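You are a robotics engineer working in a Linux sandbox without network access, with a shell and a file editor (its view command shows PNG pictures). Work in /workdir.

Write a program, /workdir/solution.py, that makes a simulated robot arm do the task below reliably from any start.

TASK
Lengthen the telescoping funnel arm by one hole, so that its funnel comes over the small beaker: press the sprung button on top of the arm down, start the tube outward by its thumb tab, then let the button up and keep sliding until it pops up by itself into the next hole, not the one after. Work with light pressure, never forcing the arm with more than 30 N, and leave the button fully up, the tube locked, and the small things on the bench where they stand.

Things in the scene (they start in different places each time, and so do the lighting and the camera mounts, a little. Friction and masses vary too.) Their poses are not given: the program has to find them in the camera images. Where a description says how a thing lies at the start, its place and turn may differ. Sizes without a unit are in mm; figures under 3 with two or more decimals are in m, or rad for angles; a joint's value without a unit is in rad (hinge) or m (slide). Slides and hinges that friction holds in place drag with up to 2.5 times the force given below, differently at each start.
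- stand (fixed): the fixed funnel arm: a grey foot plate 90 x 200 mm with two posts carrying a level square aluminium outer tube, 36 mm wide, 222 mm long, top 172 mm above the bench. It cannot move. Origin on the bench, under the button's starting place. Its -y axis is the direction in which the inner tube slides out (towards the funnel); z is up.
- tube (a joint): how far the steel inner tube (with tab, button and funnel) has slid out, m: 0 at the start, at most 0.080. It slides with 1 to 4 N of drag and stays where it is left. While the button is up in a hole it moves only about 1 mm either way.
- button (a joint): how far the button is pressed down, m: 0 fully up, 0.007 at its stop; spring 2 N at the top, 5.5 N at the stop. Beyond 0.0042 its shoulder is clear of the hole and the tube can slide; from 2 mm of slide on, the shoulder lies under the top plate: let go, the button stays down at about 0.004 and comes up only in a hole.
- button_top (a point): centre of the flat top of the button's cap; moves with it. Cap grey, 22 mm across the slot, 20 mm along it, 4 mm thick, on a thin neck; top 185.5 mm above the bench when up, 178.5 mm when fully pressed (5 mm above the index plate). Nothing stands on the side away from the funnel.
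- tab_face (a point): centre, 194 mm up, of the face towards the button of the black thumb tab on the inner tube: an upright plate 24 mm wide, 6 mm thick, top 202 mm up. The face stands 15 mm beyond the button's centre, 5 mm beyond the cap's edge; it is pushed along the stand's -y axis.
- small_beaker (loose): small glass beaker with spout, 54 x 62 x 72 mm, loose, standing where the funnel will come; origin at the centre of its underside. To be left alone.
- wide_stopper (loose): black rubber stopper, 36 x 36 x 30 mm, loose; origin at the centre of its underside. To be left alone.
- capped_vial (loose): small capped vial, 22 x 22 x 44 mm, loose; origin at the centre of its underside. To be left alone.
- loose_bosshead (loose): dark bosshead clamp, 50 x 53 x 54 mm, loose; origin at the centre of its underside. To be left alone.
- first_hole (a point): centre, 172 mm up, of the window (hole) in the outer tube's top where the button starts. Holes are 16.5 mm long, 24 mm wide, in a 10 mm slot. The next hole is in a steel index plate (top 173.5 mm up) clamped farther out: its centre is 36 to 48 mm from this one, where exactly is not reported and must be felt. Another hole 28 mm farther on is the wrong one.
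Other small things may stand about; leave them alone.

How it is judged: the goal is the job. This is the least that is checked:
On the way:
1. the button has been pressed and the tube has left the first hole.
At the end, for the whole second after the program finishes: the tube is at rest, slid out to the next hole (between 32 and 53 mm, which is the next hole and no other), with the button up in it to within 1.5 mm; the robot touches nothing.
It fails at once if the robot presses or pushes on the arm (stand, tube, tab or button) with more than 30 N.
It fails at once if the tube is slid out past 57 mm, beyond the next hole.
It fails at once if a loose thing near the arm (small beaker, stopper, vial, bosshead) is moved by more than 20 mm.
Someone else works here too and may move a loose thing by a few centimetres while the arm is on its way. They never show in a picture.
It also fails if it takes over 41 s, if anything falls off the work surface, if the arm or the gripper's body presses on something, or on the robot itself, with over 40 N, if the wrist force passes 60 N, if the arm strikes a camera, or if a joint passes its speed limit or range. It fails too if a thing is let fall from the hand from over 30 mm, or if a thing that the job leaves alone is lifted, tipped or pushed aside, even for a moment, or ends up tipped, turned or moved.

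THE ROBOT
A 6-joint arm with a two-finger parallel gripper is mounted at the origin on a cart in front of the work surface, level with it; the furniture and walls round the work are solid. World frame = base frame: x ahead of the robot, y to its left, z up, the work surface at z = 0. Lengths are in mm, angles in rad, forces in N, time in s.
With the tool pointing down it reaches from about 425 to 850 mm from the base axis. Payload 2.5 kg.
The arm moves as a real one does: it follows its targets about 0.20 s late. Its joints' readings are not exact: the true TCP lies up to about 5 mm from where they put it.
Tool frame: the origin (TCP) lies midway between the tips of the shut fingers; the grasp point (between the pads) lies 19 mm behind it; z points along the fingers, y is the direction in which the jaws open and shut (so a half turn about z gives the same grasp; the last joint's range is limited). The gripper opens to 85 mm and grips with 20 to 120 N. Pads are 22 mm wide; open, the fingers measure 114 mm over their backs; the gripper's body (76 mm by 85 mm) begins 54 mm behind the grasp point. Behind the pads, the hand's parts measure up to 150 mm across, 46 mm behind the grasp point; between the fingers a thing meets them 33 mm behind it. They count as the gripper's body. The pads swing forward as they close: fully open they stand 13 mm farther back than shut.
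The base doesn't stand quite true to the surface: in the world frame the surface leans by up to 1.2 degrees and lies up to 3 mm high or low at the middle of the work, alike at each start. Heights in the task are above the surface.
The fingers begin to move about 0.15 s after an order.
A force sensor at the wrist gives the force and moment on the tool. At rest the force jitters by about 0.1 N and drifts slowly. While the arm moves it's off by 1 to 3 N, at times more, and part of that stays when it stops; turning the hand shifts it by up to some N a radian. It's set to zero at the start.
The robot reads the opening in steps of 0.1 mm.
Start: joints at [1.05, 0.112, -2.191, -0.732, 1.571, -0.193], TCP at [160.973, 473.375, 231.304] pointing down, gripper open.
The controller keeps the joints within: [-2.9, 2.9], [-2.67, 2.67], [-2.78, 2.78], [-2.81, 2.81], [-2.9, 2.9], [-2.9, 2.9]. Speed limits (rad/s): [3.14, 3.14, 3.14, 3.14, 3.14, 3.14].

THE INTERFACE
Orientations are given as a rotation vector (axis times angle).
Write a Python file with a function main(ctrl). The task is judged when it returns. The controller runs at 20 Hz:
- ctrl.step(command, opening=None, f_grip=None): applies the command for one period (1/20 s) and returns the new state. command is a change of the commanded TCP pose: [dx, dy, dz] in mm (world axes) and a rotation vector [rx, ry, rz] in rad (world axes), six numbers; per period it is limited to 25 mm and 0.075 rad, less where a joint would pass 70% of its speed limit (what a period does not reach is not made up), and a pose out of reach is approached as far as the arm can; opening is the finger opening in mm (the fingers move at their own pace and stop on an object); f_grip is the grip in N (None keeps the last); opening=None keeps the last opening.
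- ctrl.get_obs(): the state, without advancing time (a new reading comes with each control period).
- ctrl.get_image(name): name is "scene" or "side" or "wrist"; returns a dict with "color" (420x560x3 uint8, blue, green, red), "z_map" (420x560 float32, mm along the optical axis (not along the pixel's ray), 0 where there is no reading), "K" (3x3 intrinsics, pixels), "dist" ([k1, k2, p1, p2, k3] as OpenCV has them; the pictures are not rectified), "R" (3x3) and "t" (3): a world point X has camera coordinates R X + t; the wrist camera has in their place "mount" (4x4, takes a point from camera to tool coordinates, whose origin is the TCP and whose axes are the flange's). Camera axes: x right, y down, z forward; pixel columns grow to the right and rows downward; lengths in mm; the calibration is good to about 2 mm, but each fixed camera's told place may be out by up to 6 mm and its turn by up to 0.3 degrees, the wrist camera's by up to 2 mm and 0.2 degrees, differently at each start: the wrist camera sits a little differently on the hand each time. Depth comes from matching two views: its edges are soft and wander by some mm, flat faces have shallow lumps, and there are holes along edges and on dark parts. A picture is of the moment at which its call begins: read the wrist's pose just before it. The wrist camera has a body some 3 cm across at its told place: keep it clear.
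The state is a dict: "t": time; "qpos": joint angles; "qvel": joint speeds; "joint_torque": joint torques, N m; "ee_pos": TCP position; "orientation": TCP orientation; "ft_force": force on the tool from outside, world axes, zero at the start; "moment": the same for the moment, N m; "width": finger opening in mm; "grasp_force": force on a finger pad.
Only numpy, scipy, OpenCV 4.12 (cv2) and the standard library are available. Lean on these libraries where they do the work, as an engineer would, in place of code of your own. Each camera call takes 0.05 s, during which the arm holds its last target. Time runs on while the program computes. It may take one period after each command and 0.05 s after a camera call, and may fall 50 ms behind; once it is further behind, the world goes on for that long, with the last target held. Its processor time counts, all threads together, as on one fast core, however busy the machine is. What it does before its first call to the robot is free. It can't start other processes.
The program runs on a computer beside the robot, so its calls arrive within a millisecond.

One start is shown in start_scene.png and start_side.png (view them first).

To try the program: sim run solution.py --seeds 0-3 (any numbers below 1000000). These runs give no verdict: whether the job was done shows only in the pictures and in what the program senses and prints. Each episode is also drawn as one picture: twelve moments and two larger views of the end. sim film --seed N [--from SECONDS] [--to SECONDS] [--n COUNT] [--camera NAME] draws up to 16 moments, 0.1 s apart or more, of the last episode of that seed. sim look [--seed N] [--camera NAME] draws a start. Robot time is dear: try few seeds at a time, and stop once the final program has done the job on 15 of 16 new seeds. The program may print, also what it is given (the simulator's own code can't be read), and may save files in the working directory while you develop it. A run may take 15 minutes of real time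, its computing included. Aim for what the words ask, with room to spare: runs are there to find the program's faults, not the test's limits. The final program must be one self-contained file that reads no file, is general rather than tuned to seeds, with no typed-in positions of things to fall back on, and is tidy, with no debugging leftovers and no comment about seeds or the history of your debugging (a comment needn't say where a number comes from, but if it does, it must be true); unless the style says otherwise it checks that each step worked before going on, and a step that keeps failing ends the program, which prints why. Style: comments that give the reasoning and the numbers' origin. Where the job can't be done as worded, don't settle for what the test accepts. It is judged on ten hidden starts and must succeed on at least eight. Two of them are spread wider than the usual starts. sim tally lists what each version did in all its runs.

View /workdir/start_scene.png

View /workdir/start_side.png

```bash
cd /workdir; ls -la; sim --help; nproc; python3 -V
```

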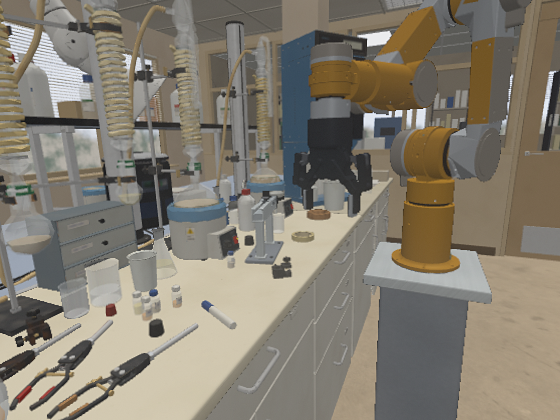

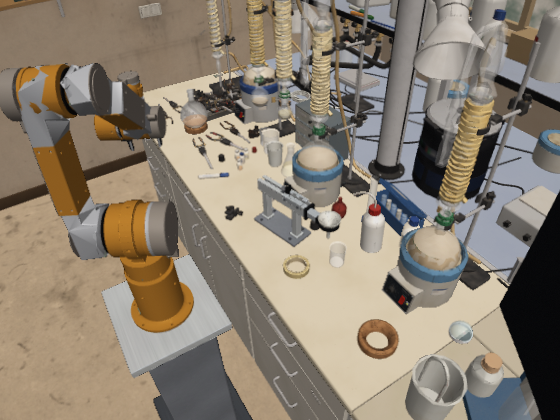

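```text
total 672
drwxr-xr-x  3 agent agent   4096 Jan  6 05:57 .
drwxr-xr-x 23 root  root    4096 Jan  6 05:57 ..
drwxr-xr-x  2 agent agent   4096 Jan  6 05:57 pics
-rw-r--r--  1 agent agent 332852 Jan  1  1970 start_scene.png
-rw-r--r--  1 agent agent 339372 Jan  1  1970 start_side.png
usage: sim [-h] {run,look,film,tally} ...

positional arguments:
  {run,look,film,tally}

options:
  -h, --help            show this help message and exit
4
Python 3.13.15
```

```bash
cd /workdir; sim run --help; sim look --help; sim film --help; ls pics; python3 -c "import matplotlib; print(matplotlib.__version__)"
cat > cap0.py <<'E'
import numpy as np, pickle, time
def main(ctrl):
    o=ctrl.get_obs(); print(o)
    d={n:ctrl.get_image(n) for n in ("scene","side","wrist")}
    for n in d: print(n,{k:v for k,v in d[n].items() if k not in("color","z_map")})
    d['obs']=o
    pickle.dump(d,open(f"/workdir/d0_{int(time.time()*1000)%10**8}.pkl","wb"))
E
sim run cap0.py --seeds 0-0; ls
```

```text
usage: sim run [-h] [--seeds SEEDS] [--film] program

positional arguments:
  program

options:
  -h, --help     show this help message and exit
  --seeds SEEDS
  --film
usage: sim look [-h] [--seed SEED] [--camera CAMERA]

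options:
  -h, --help       show this help message and exit
  --seed SEED
  --camera CAMERA
usage: sim film [-h] [--seed SEED] [--from START] [--to STOP] [--n N]
                [--camera CAMERA]

options:
  -h, --help       show this help message and exit
  --seed SEED
  --from START
  --to STOP
  --n N
  --camera CAMERA
seed 0: ran (1.45 s)
  peaks (forces smoothed over 0.04 s; joint_speed as a share of its limit): {'wrist_N': 0.04, 'joint_speed': 0.0}
  printed:
    {'t': 0.0, 'qpos': array([ 1.05044228,  0.11651735, -2.19107427, -0.7271964 ,  1.5707927 ,
           -0.19250708]), 'qvel': array([ 0.0004505 , -0.00013274,  0.00033191, -0.00064939, -0.00041065,
            0.00010421]), 'joint_torque': array([ 1.93423349e-01, -2.61156824e+01,  2.22367708e+01, -5.81135741e+00,
            6.57719150e-04,  3.00899345e-03]), 'ee_pos': array([160.25138383, 472.05581291, 227.79444997]), 'orientation': array([ 2.55090701,  1.82680053, -0.01369196]), 'ft_force': array([0., 0., 0.]), 'moment': array([-4.05021894e-05, -5.69878744e-04,  3.44725579e-04]), 'grasp_force': 0.0, 'width': 85.43599999999999}
    scene {'K': array([[332.81392562,   0.        , 275.91447037],
           [  0.        , 332.81392562, 212.29086329],
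           [  0.        ,   0.        ,   1.        ]]), 'dist': array([0.02461998, 0.        , 0.        , 0.        , 0.        ]), 'R': array([[-0.91639491, -0.39888296, -0.033358  ],
           [-0.0549144 ,  0.20783395, -0.97662145],
           [ 0.39649058, -0.89313909, -0.21236239]]), 't': array([408.79838976, 141.54011622, 974.04911612])}
    side {'K': array([[418.01286052,   0.        , 284.809236  ],
           [  0.        , 418.01286052, 206.87011069],
           [  0.        ,   0.        ,   1.        ]]), 'dist': array([-0.08813174,  0.        ,  0.        ,  0.        ,  0.        ]), 'R': array([[ 0.84283941, -0.53793462, -0.01575044],
           [-0.36774932, -0.55433063, -0.74664449],
           [ 0.39291497,  0.63509361, -0.66503679]]), 't': array([-360.06758404,  276.28120307, 1205.37065699])}
    wrist {'K': array([[452.07658335,   0.        , 284.0572646 ],
           [  0.        , 452.07658335, 199.30236748],
           [  0.        ,   0.        ,   1.        ]]), 'dist': array([-0.05146029,  0.        ,  0.        ,  0.        ,  0.        ]), 'mount': array([[ 5.12497146e-04, -9.53652804e-01, -3.00908735e-01,
             7.77082477e+01],
           [ 9.99999847e-01,  4.26068220e-04,  3.52850890e-04,
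            -1.15988000e+01],
           [-2.08289591e-04, -3.00908870e-01,  9.53652876e-01,
            -1.41965630e+02],
           [ 0.00000000e+00,  0.00000000e+00,  0.00000000e+00,
             1.00000000e+00]])}
1 run
cap0.py
d0_15071567.pkl
pics
start_scene.png
start_side.png
Traceback (most recent call last):
  File "<string>", line 1, in <module>
    import matplotlib; print(matplotlib.__version__)
    ^^^^^^^^^^^^^^^^^
ModuleNotFoundError: No module named 'matplotlib'
```

```bash
cd /workdir; sim run cap0.py --seeds 1-5 | grep seed; ls -tr d0*; 
cat > util.py <<'E'
import numpy as np, cv2, pickle, glob, os
from scipy.spatial.transform import Rotation as Rot
def cloud(im,obs=None):
    z=im['z_map'];h,w=z.shape
    uv=np.stack(np.meshgrid(np.arange(w),np.arange(h)),-1).reshape(-1,1,2).astype(np.float64)
    xy=cv2.undistortPoints(uv,im['K'],im['dist']).reshape(h,w,2)
    P=np.dstack([xy*z[...,None],z])
    if 'mount' in im:
        R=Rot.from_rotvec(obs['orientation']).as_matrix();M=im['mount']
        W=(P@M[:3,:3].T+M[:3,3])@R.T+obs['ee_pos']
    else: W=(P-im['t'])@im['R']
    W[z<=0]=np.nan
    return W
def top(W,col=None,x=(300,1000),y=(-450,450),s=2,zr=(0,250)):
    P=W.reshape(-1,3);ok=np.isfinite(P[:,0]);
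    ok&=(P[:,0]>x[0])&(P[:,0]<x[1])&(P[:,1]>y[0])&(P[:,1]<y[1])&(P[:,2]<600)
    P=P[ok];o=np.argsort(P[:,2]);P=P[o]
    H=int((x[1]-x[0])/s)+1;Wd=int((y[1]-y[0])/s)+1
    img=np.zeros((H,Wd,3),np.uint8)
    c=cv2.applyColorMap(np.clip((P[:,2]-zr[0])/(zr[1]-zr[0])*255,0,255).astype(np.uint8)[:,None],cv2.COLORMAP_TURBO)[:,0] if col is None else col.reshape(-1,3)[ok][o]
    img[((x[1]-P[:,0])/s).astype(int),((y[1]-P[:,1])/s).astype(int)]=c
    return img
E
python3 - <<'E'
from util import *
fs=sorted(glob.glob('d0_*.pkl'),key=os.path.getmtime)
rows=[];r2=[]
for f in fs:
    d=pickle.load(open(f,'rb'))
    W=np.concatenate([cloud(d[n]) for n in('scene','side')])
    rows.append(top(W,s=2)); r2.append(d['side']['color'])
cv2.imwrite('a.png',np.vstack([np.hstack(rows[:3]),np.hstack(rows[3:6])]))
cv2.imwrite('b.png',np.vstack([np.hstack(r2[:3]),np.hstack(r2[3:6])]))
E
```

View /workdir/a.png

View /workdir/b.png

```text
seed 1: ran (1.45 s)
seed 2: ran (1.45 s)
seed 3: ran (1.45 s)
seed 4: ran (1.45 s)
seed 5: ran (1.45 s)
d0_15071567.pkl
d0_15096366.pkl
d0_15096421.pkl
d0_15096493.pkl
d0_15096812.pkl
d0_15104200.pkl
```

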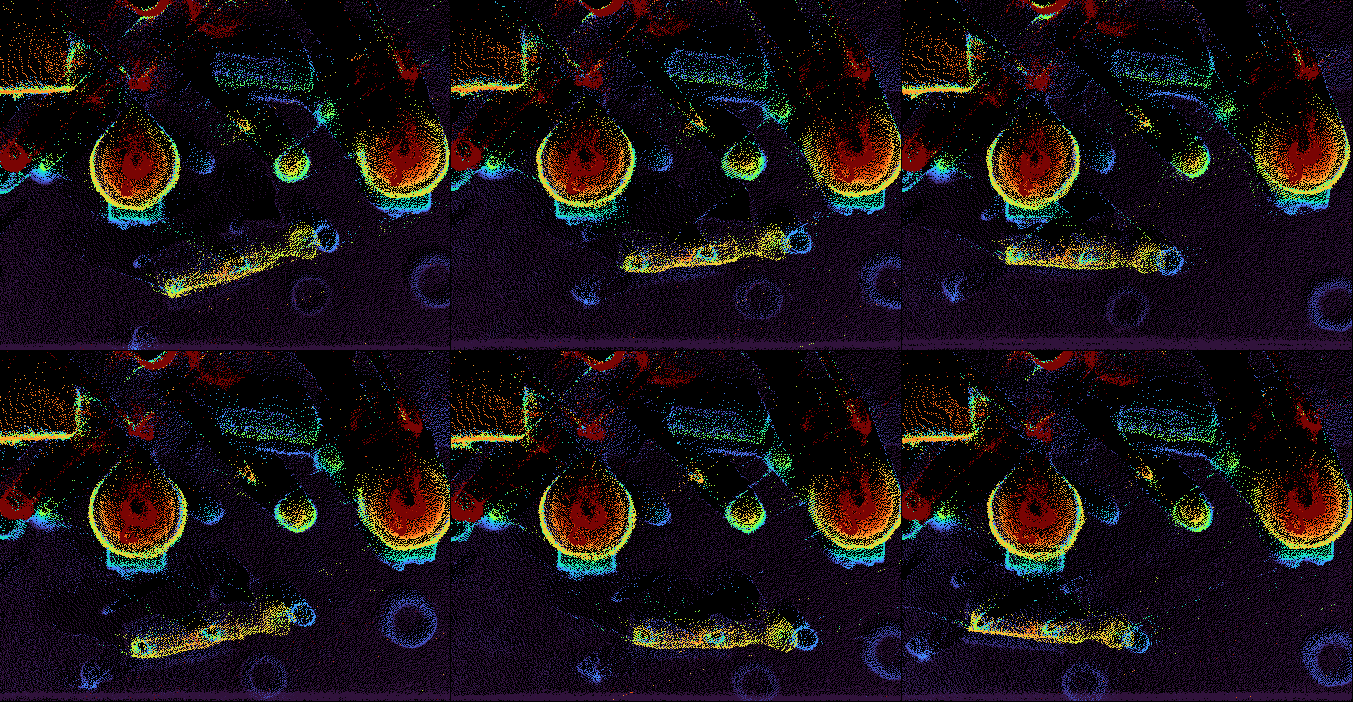

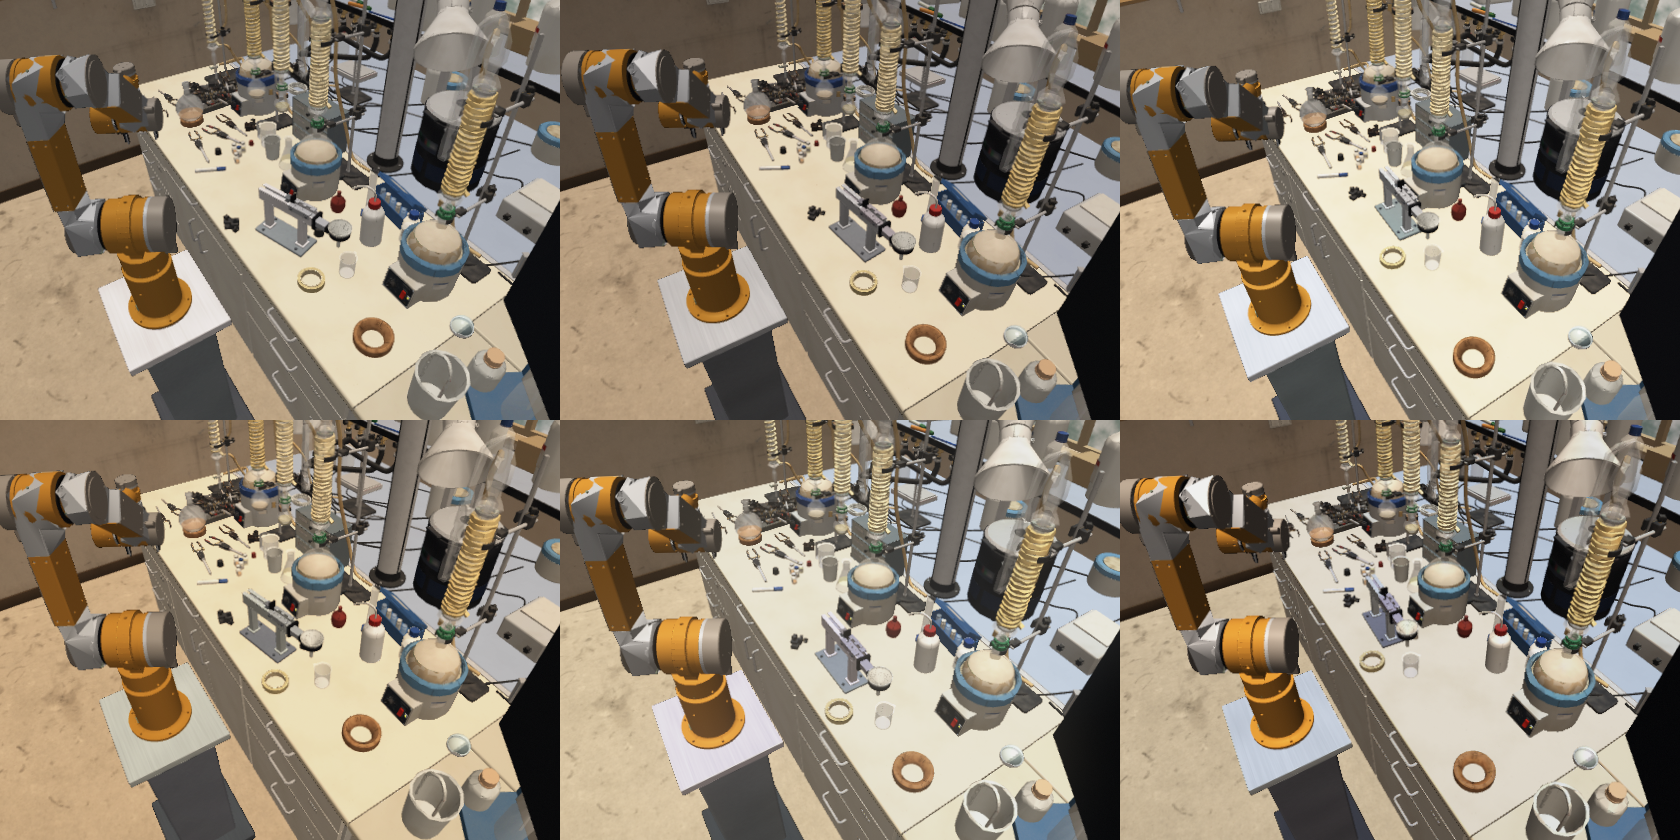

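```bash
cd /workdir; cat > cap1.py <<'E'
import numpy as np, pickle, time, cv2
from scipy.spatial.transform import Rotation as Rot
from scipy import ndimage as ndi
def cloud(im,obs=None):
    z=im['z_map'];h,w=z.shape
    uv=np.stack(np.meshgrid(np.arange(w),np.arange(h)),-1).reshape(-1,1,2).astype(np.float64)
    xy=cv2.undistortPoints(uv,im['K'],im['dist']).reshape(h,w,2)
    P=np.dstack([xy*z[...,None],z])
    W=(P-im['t'])@im['R']
    return W[z>0]
def main(ctrl):
    o=ctrl.get_obs()
    d={n:ctrl.get_image(n) for n in ("scene","side")}
    P=cloud(d['side']); P=P[(P[:,0]>330)&(P[:,0]<570)&(abs(P[:,1])<300)&(P[:,2]>155)&(P[:,2]<205)]
    c=np.median(P[:,:2],0); u=np.linalg.svd(P[:,:2]-c,full_matrices=False)[2][0]; u=u*np.sign(u[1])
    print(c,u)
    u=np.r_[u,0]; Rg=Rot.from_matrix(np.c_[u,np.cross([0,0,-1],u),[0,0,-1]])
    st=dict(p=o['ee_pos'].copy(),R=Rot.from_rotvec(o['orientation']))
    def go(p,R,T):
        n=int(T*20);p0=st['p'].copy();R0=st['R'];rv=(R*R0.inv()).as_rotvec();s0=0
        for i in range(1,n+1):
            s=(1-np.cos(np.pi*i/n))/2
            ctrl.step(np.r_[(p-p0)*(s-s0),rv*(s-s0)],opening=0);s0=s
        st['p']=np.array(p);st['R']=R
        for i in range(10):o=ctrl.step(np.zeros(6))
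        print(o['t'],o['ee_pos']-p,(Rot.from_rotvec(o['orientation'])*R.inv()).as_rotvec(),o['ft_force'],o['qpos'],o['width'])
    go(st['p']+[0,0,70],st['R'],0.6)
    d['w']=[]
    for off,z,T in((0,300,2.5),(0,240,1),(25,215,1)):
        go(np.r_[c,z]+u*off,Rg,T)
        o=ctrl.get_obs(); d['w'].append((o,ctrl.get_image('wrist')))
    pickle.dump(d,open(f"/workdir/d1_{int(c[0])}_{int(c[1])}.pkl","wb"))
E
sim run cap1.py --seeds 0-2
python3 - <<'E'
from util import *
rows=[]
for f in sorted(glob.glob('d1_*.pkl')):
    d=pickle.load(open(f,'rb'))
    rows.append(np.hstack([im['color'] for o,im in d['w']]))
cv2.imwrite('a.png',np.vstack(rows))
E
```

View /workdir/a.png

```text
seed 0: ran (8.65 s)
  peaks (forces smoothed over 0.04 s; joint_speed as a share of its limit): {'wrist_N': 0.82, 'joint_speed': 0.41}
  printed:
    [451.01085599   2.56884048] [-0.28897716  0.95733599]
    1.2 [0.62807251 1.10148175 2.68858006] [ 7.04761881e-03 -4.03562982e-03 -1.99541076e-06] [ 0.29042657  0.39107088 -0.33675068] [ 1.05044659 -0.01759281 -2.04928182 -0.45941507  1.57079522 -0.19250079] 0.0
    4.2 [0.49880932 1.59410511 3.54073243] [0.00949655 0.00101829 0.00038736] [-2.00816013  0.05334817  0.12994387] [-0.20904829 -0.16910772 -2.16999845 -0.42712563  1.57987421 -2.0734037 ] 0.0
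    5.75 [0.85149437 1.2704482  3.79721741] [9.42084208e-03 4.28905849e-04 1.70093602e-05] [-1.85587838 -0.30747724 -0.05949173] [-0.20962505 -0.0546485  -2.30763429 -0.6798094   1.57992166 -2.07360749] 0.0
    7.3 [0.80255904 1.26938214 3.63176896] [ 9.60526603e-03  7.05759187e-04 -4.52224570e-05] [-1.92991383 -0.07433498 -0.01319606] [-0.15906608 -0.00701828 -2.37556408 -0.79553133  1.58016859 -2.02298582] 0.0
seed 1: ran (8.65 s)
  peaks (forces smoothed over 0.04 s; joint_speed as a share of its limit): {'wrist_N': 0.82, 'joint_speed': 0.38}
  printed:
    [425.99197171  35.5246561 ] [-0.23665023  0.97159491]
    1.2 [0.62679775 1.10209142 2.69069362] [ 7.04797915e-03 -4.03661493e-03  9.64865866e-06] [-0.04723264  0.24255018 -0.15012323] [ 1.05045309 -0.01759432 -2.04928284 -0.45941106  1.57079538 -0.19250053] 0.0
    4.2 [0.50528746 1.56257087 3.52890823] [0.00954478 0.00049217 0.00038748] [ 0.61247316  1.09005205 -0.0816023 ] [-0.14384636 -0.24618423 -2.22760634 -0.40876858  1.58017161 -1.95395557] 0.0
    5.75 [0.85908536 1.27818204 3.79612646] [ 9.49825323e-03 -1.01081843e-04  1.64387148e-05] [0.77042228 1.29771352 0.06805743] [-0.14442105 -0.12852925 -2.37241551 -0.67182286  1.58021023 -1.95415647] 0.0
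    7.3 [0.80330938 1.28673231 3.63621321] [ 9.71087700e-03  1.80660827e-04 -4.70114009e-05] [ 0.76591704  0.81771108 -0.14907002] [-0.08813089 -0.06791376 -2.43388446 -0.79413989  1.58045364 -1.89780189] 0.0
seed 2: ran (8.65 s)
  peaks (forces smoothed over 0.04 s; joint_speed as a share of its limit): {'wrist_N': 0.82, 'joint_speed': 0.3}
  printed:
    [487.72877582  94.90852764] [-0.01405697  0.9999012 ]
    1.2 [0.62942825 1.10001475 2.68906499] [ 7.05029620e-03 -4.03030319e-03  5.95740806e-06] [-0.37691826 -0.10548157 -0.05883053] [ 1.05044761 -0.0175951  -2.04928704 -0.4594124   1.57079842 -0.19250415] 0.0
    4.2 [0.50969661 1.55677053 3.53187359] [ 0.00942651 -0.00163249  0.00041876] [-0.04255884  0.12591626  0.15513234] [-0.00284919 -0.03023916 -2.05289238 -0.45346059  1.58022778 -1.58811415] 0.0
    5.75 [0.85751595 1.30082468 3.8065119 ] [ 9.44685471e-03 -2.24217973e-03  2.39219708e-05] [ 0.02969981 -0.09526292  0.23222951] [-0.00338227  0.07663399 -2.17858662 -0.68663445  1.58025073 -1.58824951] 0.0
    7.3 [0.7910083  1.27799403 3.64848841] [ 9.56034542e-03 -1.95019875e-03 -4.62570610e-05] [0.07217278 0.15480598 0.13885344] [ 0.04751253  0.14841438 -2.20668612 -0.78670653  1.58025319 -1.53728361] 0.0
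seed 0 drawn, picture: /workdir/pics/film_9_0.png
seed 1 drawn, picture: /workdir/pics/film_9_1.png
seed 2 drawn, picture: /workdir/pics/film_9_2.png
3 run
```

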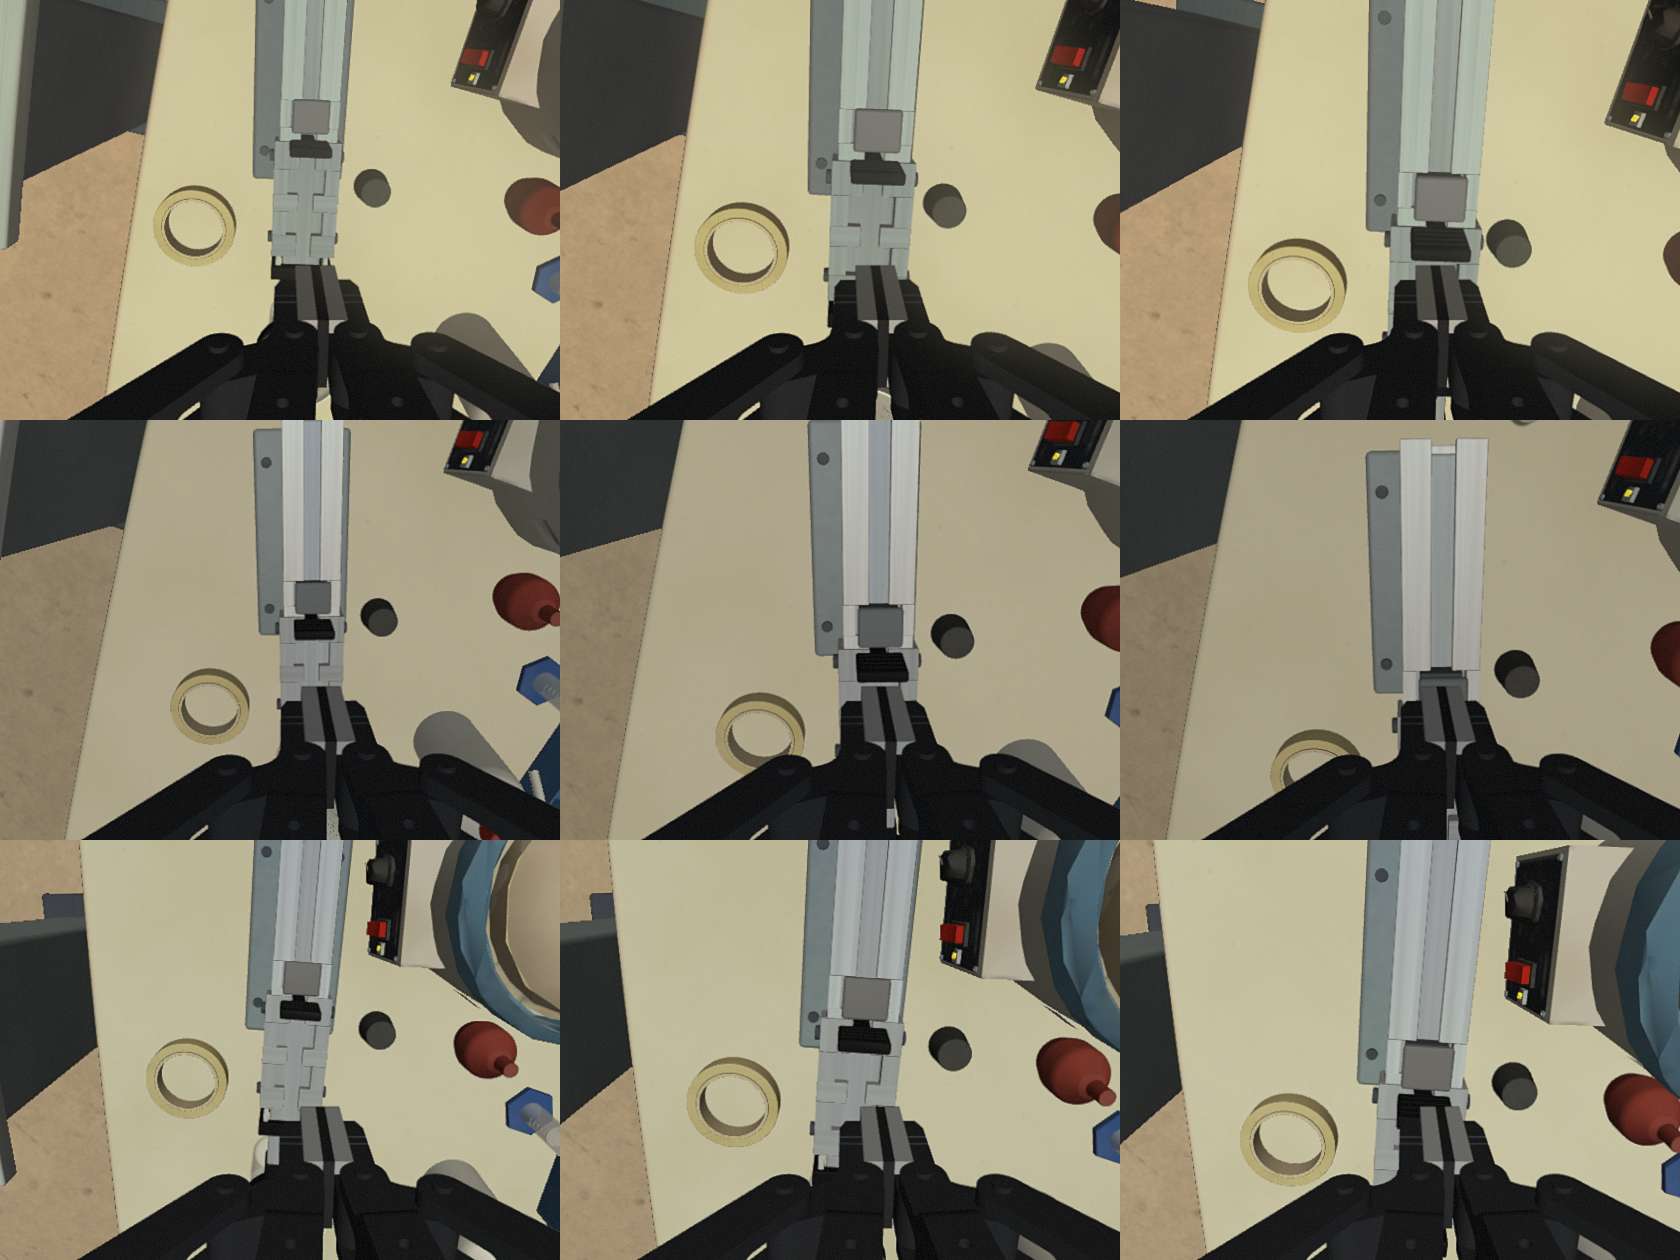

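```bash
cd /workdir; python3 - <<'E'
from util import *
rows=[]
for f in sorted(glob.glob('d1_*.pkl')):
    d=pickle.load(open(f,'rb'));r=[]
    for o,im in d['w'][:2]:
        W=cloud(im,o)
        c=cv2.applyColorMap(np.clip((np.nan_to_num(W[...,2])-160)/50*255,0,255).astype(np.uint8),cv2.COLORMAP_TURBO);c[im['z_map']==0]=255
        r+=[cv2.resize(a[40:290,240:390],None,fx=2.5,fy=2.5,interpolation=cv2.INTER_NEAREST) for a in(im['color'],c)]
    rows.append(np.hstack(r))
cv2.imwrite('a.png',np.vstack(rows))
E
```

View /workdir/a.png

View /workdir/pics/film_9_2.png

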